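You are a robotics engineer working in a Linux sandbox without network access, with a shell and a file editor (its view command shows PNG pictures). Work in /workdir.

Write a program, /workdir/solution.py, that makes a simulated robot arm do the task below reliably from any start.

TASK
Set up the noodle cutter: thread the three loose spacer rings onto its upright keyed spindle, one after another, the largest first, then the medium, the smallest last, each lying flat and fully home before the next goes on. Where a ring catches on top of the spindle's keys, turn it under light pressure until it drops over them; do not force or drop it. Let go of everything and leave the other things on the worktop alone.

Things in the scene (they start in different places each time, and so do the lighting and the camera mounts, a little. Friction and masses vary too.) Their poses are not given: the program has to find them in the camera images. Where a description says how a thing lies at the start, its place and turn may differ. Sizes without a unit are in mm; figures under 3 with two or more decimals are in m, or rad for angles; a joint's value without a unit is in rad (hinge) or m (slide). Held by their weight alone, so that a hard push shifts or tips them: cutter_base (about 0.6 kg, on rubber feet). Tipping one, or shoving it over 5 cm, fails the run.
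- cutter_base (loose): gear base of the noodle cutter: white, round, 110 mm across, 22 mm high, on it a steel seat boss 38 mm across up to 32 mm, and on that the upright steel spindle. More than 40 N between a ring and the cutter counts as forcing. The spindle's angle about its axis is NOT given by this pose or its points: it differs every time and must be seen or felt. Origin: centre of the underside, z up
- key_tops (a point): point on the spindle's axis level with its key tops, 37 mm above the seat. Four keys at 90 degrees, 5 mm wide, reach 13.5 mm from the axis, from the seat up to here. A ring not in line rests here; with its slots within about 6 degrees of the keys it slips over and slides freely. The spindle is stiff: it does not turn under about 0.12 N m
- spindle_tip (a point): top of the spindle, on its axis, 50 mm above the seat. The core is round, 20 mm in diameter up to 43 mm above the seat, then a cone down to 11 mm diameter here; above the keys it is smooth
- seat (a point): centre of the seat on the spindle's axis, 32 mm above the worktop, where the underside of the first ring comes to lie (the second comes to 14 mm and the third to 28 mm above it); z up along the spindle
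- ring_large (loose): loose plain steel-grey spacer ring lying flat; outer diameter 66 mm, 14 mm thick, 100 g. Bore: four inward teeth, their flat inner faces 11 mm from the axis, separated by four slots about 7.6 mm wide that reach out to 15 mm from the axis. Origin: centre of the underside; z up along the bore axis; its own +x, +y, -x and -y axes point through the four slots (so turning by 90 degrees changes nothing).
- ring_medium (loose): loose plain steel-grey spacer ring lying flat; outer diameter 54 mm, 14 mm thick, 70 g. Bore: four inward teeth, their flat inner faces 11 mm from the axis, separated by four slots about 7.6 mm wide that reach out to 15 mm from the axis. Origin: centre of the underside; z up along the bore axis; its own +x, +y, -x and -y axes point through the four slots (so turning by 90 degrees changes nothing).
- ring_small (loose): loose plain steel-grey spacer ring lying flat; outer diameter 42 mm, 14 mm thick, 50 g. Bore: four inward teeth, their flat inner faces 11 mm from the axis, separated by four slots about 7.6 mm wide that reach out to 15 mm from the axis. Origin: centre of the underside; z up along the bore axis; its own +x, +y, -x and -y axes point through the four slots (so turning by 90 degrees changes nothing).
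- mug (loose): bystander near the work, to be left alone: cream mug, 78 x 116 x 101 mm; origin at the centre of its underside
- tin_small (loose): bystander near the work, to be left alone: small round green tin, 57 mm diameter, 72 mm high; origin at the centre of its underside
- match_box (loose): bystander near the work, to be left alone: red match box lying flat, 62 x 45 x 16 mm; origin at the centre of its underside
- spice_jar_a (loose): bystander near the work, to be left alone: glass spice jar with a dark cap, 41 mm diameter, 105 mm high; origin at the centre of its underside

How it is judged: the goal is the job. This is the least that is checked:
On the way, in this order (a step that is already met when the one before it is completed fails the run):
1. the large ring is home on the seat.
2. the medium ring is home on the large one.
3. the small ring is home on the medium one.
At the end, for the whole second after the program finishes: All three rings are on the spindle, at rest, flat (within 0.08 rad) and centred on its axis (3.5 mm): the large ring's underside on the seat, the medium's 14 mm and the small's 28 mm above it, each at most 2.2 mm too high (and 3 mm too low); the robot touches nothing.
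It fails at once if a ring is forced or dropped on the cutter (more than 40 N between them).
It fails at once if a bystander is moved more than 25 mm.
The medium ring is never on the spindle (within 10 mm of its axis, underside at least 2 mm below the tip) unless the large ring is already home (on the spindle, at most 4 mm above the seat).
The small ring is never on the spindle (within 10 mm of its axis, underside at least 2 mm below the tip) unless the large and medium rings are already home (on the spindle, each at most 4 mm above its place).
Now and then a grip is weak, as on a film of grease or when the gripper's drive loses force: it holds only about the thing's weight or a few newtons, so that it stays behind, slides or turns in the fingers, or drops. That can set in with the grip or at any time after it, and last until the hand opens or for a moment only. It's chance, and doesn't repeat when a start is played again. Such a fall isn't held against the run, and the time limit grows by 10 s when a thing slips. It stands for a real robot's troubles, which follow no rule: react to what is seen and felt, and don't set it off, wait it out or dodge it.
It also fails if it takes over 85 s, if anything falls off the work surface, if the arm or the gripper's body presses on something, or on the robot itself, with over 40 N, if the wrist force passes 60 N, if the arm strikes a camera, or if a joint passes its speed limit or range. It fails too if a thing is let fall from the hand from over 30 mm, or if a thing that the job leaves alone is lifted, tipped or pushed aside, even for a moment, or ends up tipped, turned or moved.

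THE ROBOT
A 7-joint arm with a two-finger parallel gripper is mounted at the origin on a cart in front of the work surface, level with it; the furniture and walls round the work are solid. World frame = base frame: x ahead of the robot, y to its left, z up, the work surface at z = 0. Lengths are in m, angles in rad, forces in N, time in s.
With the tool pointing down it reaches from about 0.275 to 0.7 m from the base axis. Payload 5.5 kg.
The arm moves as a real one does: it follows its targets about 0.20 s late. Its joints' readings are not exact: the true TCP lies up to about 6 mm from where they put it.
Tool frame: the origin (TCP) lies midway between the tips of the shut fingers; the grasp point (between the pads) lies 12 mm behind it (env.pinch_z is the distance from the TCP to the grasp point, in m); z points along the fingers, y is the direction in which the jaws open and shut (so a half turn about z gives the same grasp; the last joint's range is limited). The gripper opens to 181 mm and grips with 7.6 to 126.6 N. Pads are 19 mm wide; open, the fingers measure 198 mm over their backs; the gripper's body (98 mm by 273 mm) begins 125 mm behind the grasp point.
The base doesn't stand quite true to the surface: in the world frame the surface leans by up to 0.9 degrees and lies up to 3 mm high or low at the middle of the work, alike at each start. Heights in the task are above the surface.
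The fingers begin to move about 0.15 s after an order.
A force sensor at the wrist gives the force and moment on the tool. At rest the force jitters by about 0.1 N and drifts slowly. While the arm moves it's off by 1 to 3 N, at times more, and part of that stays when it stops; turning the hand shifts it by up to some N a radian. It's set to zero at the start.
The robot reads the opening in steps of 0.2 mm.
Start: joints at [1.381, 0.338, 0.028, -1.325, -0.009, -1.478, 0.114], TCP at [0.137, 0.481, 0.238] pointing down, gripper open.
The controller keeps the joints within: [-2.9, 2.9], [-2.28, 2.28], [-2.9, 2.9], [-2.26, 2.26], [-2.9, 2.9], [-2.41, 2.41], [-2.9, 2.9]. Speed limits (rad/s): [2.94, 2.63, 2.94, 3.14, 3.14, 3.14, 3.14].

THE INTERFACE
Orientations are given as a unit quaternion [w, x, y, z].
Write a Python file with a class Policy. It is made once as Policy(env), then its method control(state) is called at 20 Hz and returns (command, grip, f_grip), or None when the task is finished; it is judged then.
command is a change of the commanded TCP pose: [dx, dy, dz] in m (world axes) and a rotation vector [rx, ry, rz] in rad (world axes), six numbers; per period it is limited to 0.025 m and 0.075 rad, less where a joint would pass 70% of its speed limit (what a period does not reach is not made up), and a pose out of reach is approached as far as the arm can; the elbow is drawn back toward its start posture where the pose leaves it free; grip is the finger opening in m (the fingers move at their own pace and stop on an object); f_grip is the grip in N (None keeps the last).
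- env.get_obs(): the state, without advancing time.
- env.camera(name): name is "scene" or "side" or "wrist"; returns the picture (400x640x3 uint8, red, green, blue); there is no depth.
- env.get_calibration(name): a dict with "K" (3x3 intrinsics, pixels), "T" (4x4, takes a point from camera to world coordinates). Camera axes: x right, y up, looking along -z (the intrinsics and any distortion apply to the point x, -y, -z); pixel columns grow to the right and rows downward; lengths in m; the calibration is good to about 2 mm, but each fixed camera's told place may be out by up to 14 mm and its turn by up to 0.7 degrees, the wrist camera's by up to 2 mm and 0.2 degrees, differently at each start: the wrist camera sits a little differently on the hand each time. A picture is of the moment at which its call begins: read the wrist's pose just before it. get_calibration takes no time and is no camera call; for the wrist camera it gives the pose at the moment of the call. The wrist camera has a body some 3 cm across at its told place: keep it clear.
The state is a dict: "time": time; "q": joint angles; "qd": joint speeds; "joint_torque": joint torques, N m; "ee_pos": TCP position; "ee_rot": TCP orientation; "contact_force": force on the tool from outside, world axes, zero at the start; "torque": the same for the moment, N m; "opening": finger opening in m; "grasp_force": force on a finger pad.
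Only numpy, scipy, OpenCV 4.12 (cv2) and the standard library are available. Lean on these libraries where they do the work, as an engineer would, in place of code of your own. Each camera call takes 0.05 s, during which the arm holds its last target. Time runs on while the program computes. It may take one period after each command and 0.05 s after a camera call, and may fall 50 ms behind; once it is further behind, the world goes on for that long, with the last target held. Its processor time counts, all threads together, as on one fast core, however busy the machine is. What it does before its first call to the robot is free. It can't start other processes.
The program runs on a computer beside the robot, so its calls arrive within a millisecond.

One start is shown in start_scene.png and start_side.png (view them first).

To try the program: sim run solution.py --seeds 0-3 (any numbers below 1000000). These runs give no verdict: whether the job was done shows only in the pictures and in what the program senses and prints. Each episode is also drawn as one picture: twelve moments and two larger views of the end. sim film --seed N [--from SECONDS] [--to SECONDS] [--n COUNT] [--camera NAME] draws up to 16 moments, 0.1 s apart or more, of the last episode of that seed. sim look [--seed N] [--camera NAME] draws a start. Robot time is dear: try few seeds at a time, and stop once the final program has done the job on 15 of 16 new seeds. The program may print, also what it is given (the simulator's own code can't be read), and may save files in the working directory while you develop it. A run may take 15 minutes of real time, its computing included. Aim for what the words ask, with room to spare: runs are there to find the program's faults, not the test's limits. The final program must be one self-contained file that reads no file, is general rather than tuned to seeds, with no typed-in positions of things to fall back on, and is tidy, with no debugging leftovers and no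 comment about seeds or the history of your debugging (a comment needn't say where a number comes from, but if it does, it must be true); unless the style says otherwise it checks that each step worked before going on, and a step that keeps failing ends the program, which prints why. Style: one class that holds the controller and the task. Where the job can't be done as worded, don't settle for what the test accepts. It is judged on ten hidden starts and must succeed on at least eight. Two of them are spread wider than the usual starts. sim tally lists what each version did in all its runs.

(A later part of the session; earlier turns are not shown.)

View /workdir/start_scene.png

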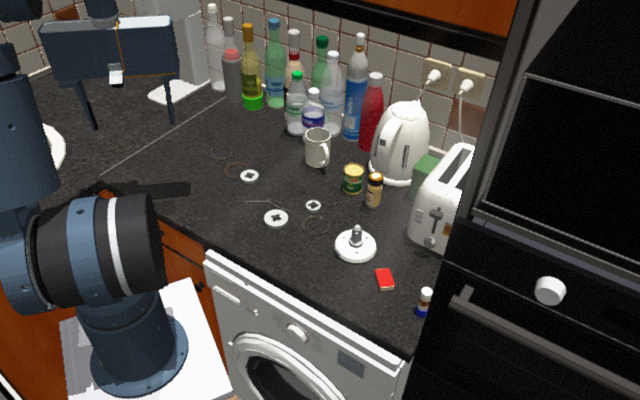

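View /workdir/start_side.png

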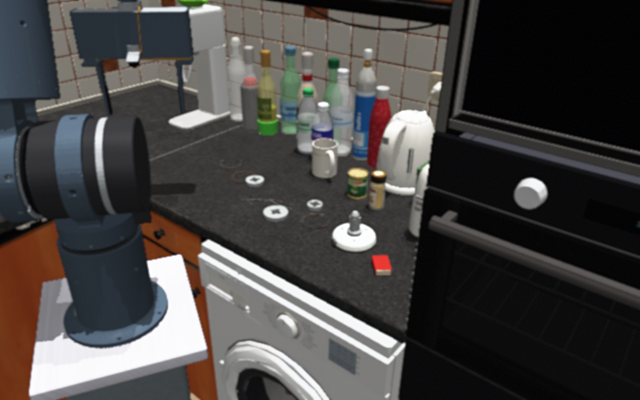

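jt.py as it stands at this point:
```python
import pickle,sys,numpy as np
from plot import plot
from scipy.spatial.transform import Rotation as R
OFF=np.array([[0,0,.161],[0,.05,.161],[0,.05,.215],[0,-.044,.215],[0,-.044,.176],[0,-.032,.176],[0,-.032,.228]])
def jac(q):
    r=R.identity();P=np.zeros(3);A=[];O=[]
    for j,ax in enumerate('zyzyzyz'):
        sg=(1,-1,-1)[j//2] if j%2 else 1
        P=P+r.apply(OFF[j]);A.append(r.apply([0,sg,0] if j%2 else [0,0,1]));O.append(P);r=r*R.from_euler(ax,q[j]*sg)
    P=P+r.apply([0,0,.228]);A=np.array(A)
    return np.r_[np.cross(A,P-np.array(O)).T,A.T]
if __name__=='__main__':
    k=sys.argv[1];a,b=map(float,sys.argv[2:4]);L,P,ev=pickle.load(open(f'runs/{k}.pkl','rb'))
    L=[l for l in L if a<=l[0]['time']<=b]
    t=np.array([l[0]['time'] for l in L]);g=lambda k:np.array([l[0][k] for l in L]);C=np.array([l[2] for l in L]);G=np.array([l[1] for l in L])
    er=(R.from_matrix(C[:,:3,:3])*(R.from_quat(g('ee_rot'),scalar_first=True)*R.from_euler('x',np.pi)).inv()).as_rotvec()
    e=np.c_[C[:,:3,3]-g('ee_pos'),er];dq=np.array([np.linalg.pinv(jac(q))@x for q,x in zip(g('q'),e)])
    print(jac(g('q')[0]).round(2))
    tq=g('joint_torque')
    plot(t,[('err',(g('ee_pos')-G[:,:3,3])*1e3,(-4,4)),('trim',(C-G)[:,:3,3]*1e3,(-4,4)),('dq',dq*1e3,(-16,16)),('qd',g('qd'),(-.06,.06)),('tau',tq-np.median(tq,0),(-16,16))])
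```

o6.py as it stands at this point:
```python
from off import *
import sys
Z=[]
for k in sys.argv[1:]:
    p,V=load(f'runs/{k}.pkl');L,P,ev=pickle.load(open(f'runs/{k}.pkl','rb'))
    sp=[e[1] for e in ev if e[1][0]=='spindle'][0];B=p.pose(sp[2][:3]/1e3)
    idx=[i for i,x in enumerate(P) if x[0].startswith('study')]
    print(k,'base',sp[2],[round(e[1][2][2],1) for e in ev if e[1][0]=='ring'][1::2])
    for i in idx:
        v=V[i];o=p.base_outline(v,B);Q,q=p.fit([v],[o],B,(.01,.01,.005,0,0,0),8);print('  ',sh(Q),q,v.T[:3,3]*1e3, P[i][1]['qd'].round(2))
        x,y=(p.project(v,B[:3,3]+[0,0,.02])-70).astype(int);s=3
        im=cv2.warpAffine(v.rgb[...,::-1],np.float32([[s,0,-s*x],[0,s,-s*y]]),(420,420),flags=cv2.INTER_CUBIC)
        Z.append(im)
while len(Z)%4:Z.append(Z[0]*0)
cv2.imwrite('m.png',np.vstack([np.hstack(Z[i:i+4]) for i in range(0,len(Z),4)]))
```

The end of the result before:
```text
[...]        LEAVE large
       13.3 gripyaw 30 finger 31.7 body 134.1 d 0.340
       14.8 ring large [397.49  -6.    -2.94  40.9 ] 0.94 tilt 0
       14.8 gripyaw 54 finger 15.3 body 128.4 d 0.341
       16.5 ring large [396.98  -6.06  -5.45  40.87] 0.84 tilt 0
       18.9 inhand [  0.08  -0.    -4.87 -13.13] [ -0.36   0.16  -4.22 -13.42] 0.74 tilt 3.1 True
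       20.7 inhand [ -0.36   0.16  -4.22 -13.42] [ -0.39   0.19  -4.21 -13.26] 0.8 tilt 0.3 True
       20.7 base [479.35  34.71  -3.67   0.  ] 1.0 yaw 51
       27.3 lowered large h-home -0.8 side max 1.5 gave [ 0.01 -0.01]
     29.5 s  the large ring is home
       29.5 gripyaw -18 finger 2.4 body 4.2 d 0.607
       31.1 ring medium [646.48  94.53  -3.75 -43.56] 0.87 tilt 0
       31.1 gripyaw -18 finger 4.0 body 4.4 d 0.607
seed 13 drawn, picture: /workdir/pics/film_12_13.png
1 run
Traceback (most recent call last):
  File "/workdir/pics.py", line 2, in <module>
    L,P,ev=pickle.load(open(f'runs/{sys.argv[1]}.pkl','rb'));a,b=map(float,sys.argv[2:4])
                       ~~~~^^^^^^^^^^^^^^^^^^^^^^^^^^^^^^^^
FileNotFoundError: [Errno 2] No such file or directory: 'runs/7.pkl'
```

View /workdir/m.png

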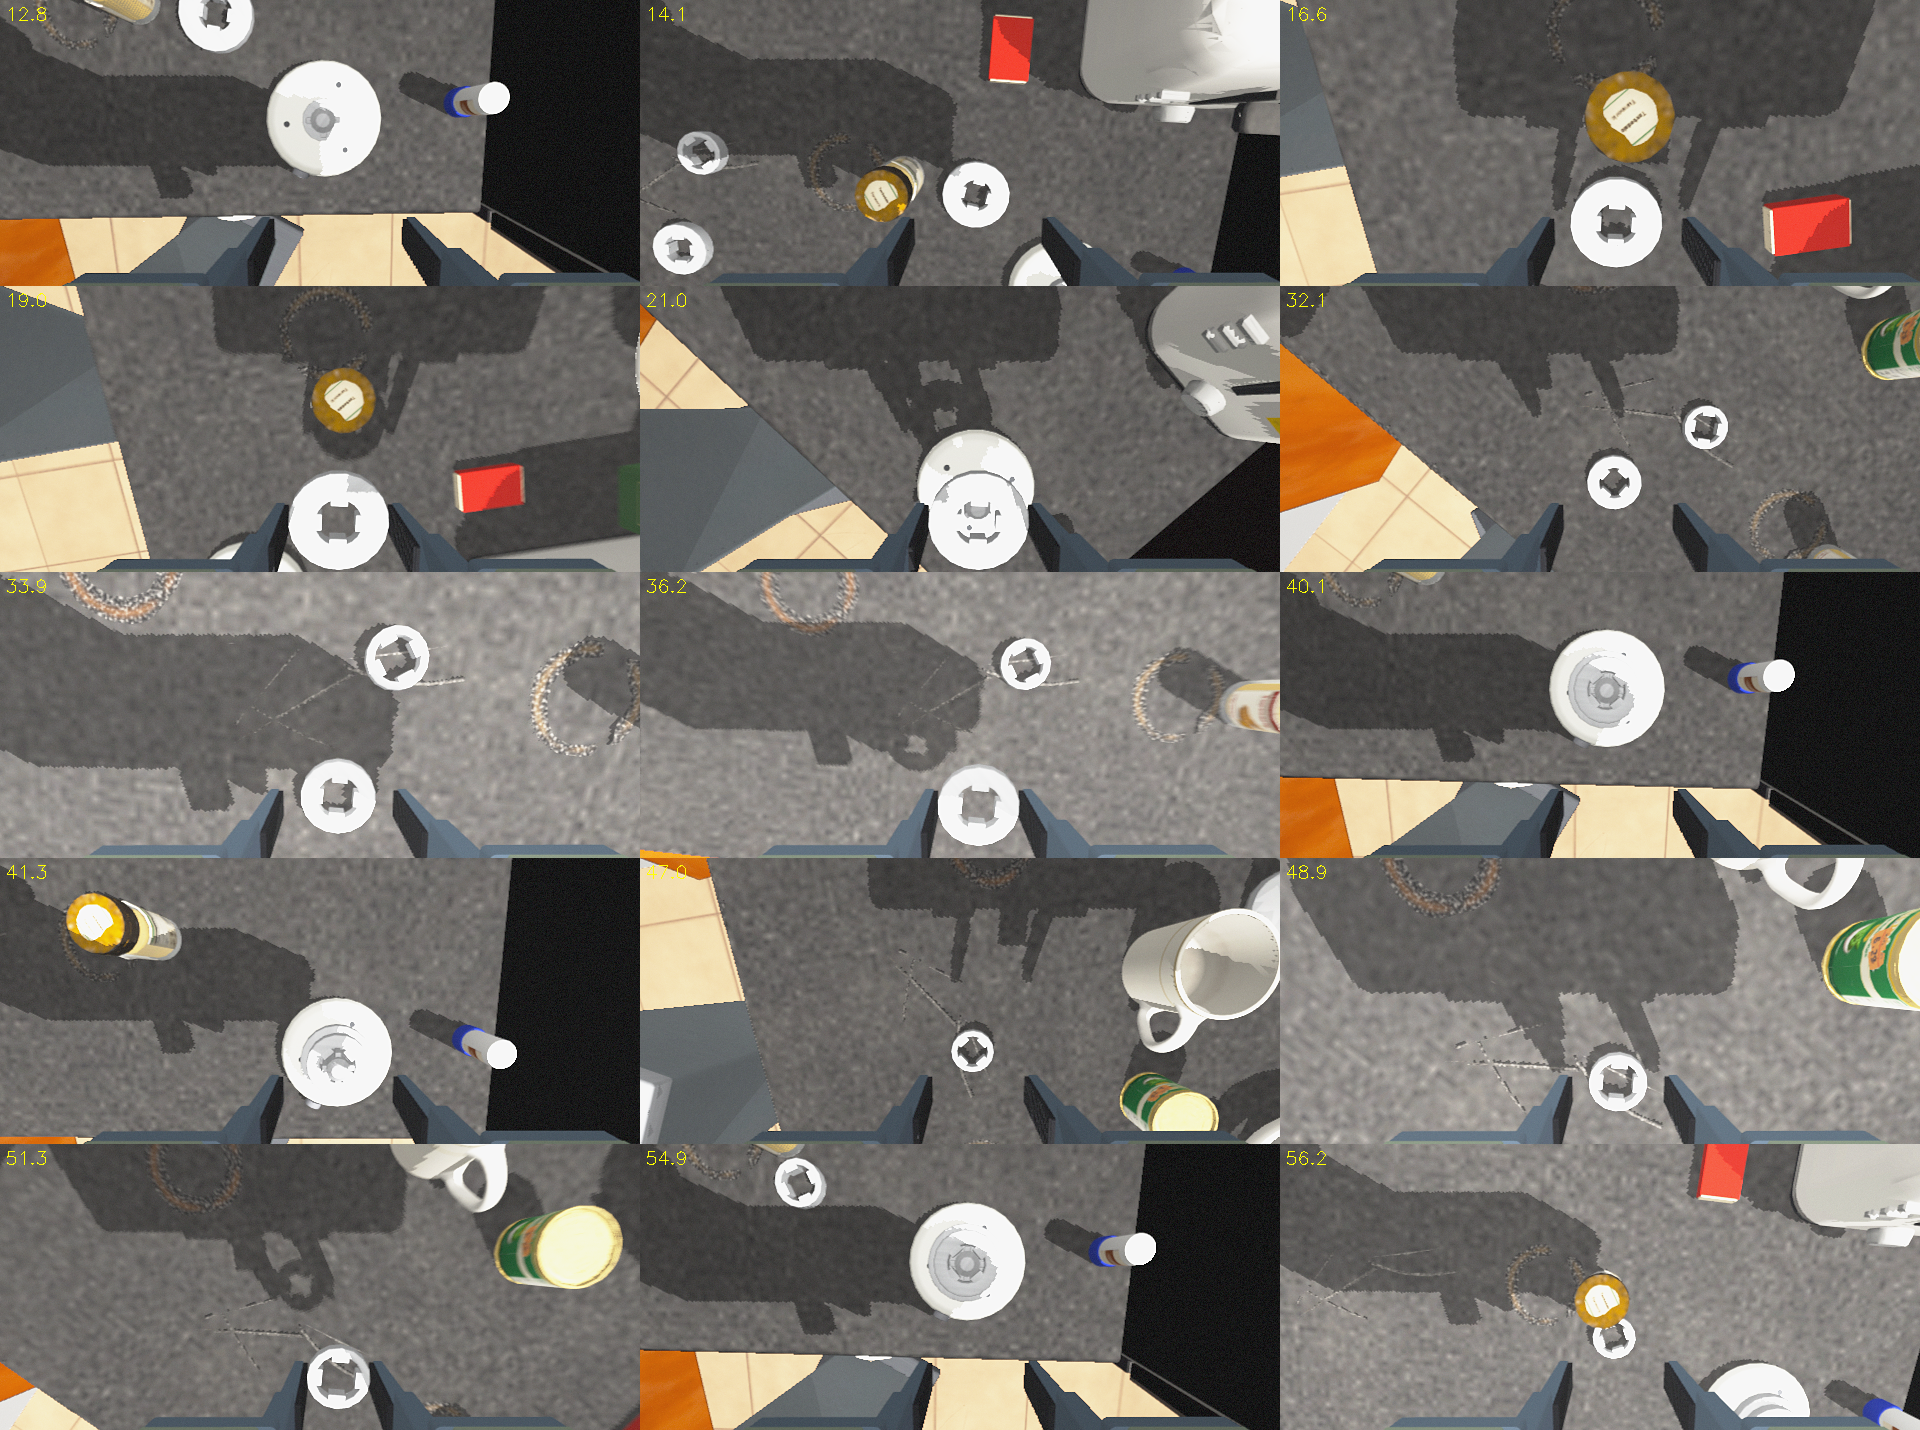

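```bash
cd /workdir; sim film --seed 13 --from 31.0 --to 31.5 --n 2 --camera side;  python3 - <<'E'
import pickle,cv2,numpy as np
from scipy.spatial.transform import Rotation as R
from jt import OFF
# FK joint centres for a logged final pose
for k in (2,6):
    L,P,ev=pickle.load(open(f'runs/{k}.pkl','rb'));print(L[-1][0]['q'])
E
cat > pd.py <<'E'
exec(open('/workdir/pb.py').read()) if 0 else None
E
python3 - <<'E'
s=open('/workdir/pb.py').read()
s=s[:s.index('    def task')]+'''    def fx(s):
        yield from s.wait(.5)
        for n in('scene','side'): s.pics.append((n,s.env.get_obs(),s.env.get_calibration(n),s.env.camera(n)))
    def task(s):
        yield from s.move([.38,.2,.2],30)
        yield from s.move([.33,.22,.03],30); yield from s.fx()
        yield from s.move([.30,.10,.05],30);yield from s.move([.36,-.1,.03],0); yield from s.fx()
        yield from s.move([.30,.10,.05],30);yield from s.move([.2,.42,.03],60); yield from s.fx()
        yield from s.move([.42,.26,.30],30)
        n=np.array([.866,.5,0]);ax=np.array([.5,-.866,0])
        def pose(r,z,t):
            t=np.radians(t);return n*(r+.456*np.sin(t))+[0,0,z-.456*np.cos(t)],R.from_rotvec(ax*t)*down(np.radians(30))
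        a=np.array([s.p@n,.756,0]);off=s.p-pose(*a)[0]
        b=[.16,.70,72]
        for i in range(1,41):
            p,r=pose(*(a+(np.array(b)-a)*(.5-.5*np.cos(np.pi*i/40))));yield s.step(p+off,r)
        for k in range(2):
            for i in range(12):
                z=R.from_euler('z',-np.radians(1));yield s.step(z.apply(s.p),z*s.r)
            yield from s.pic('cab')
'''
open('/workdir/pc.py','w').write(s)
E
sim run pc.py --seeds 4; cat > wr.py <<'E'
import pickle,cv2,numpy as np
from scipy.spatial.transform import Rotation as R
from jt import OFF
L,P=pickle.load(open('d/p1.pkl','rb'))
def proj(c,P):
    T=c['T'];p=(P-T[:3,3])@T[:3,:3];p=p*[1,-1,-1];u=p@c['K'].T;return u[...,:2]/u[...,2:]
Z=[]
for n,o,c,im in P[:6]:
    q=o['q'];r=R.identity();p=np.zeros(3);F=[]
    for j,ax in enumerate('zyzyzyz'):
        sg=(1,-1,-1)[j//2] if j%2 else 1
        p=p+r.apply(OFF[j]);r=r*R.from_euler(ax,q[j]*sg);F.append((p,r))
    p6,r6=F[6][0],F[5][1];w=p6-r6.apply([0,0,.228])
    x,y=(proj(c,w)-[105,75]).astype(int);k=3
    z=cv2.warpAffine((255*(im[...,::-1]/255)**.6).astype('u1'),np.float32([[k,0,-k*x],[0,k,-k*y]]),(640,450),flags=cv2.INTER_CUBIC)
    a=np.linspace(0,2*np.pi,40)
    for yy,col in((-.05,(0,0,255)),(0,(0,255,0)),(.064,(255,0,0)),(.13,(0,255,255))):
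        pts=w+r6.apply(np.c_[.055*np.cos(a),0*a+yy,.055*np.sin(a)])
        for u in (proj(c,pts)-[x,y])*k: cv2.circle(z,tuple(u.astype(int)),1,col,-1)
    Z.append(z)
C=[cv2.copyMakeBorder(p[3][...,::-1],0,50,0,0,0) for p in P[6:]]+[Z[0]*0]
cv2.imwrite('m.png',np.vstack([np.hstack(Z[0::2]),np.hstack(Z[1::2]),np.hstack(C)]))
E
python3 wr.py
```

View /workdir/m.png

View /workdir/pics/film_12_13.png

```text
picture: /workdir/pics/part_1_13.png
[-0.01814254  0.53662897  0.04512541 -1.3457497  -0.02458959 -1.25745312
  0.33385795]
[-0.01611574  0.45516273 -0.00390759 -1.48340021  0.00255878 -1.20169166
 -1.4665933 ]
seed 4: ran (17.3 s)
  peaks (forces smoothed over 0.04 s; joint_speed as a share of its limit): {'wrist_N': 2.23, 'joint_speed': 0.35}
  printed:
    cab 14.7 [-0.0002  0.0007 -0.0004] [ 0.3141 -0.5169  0.1879 -2.2004 -0.5428 -0.2445  0.6685] [-0.3422  1.5469 -1.7293]
    cab 15.95 [0.0002 0.0016 0.0009] [ 0.0488 -0.5276  0.2283 -2.1896 -0.4117 -0.2442  0.5533] [ 0.0924  1.4851 -1.8085]
seed 4 drawn, picture: /workdir/pics/film_13_4.png
1 run
```

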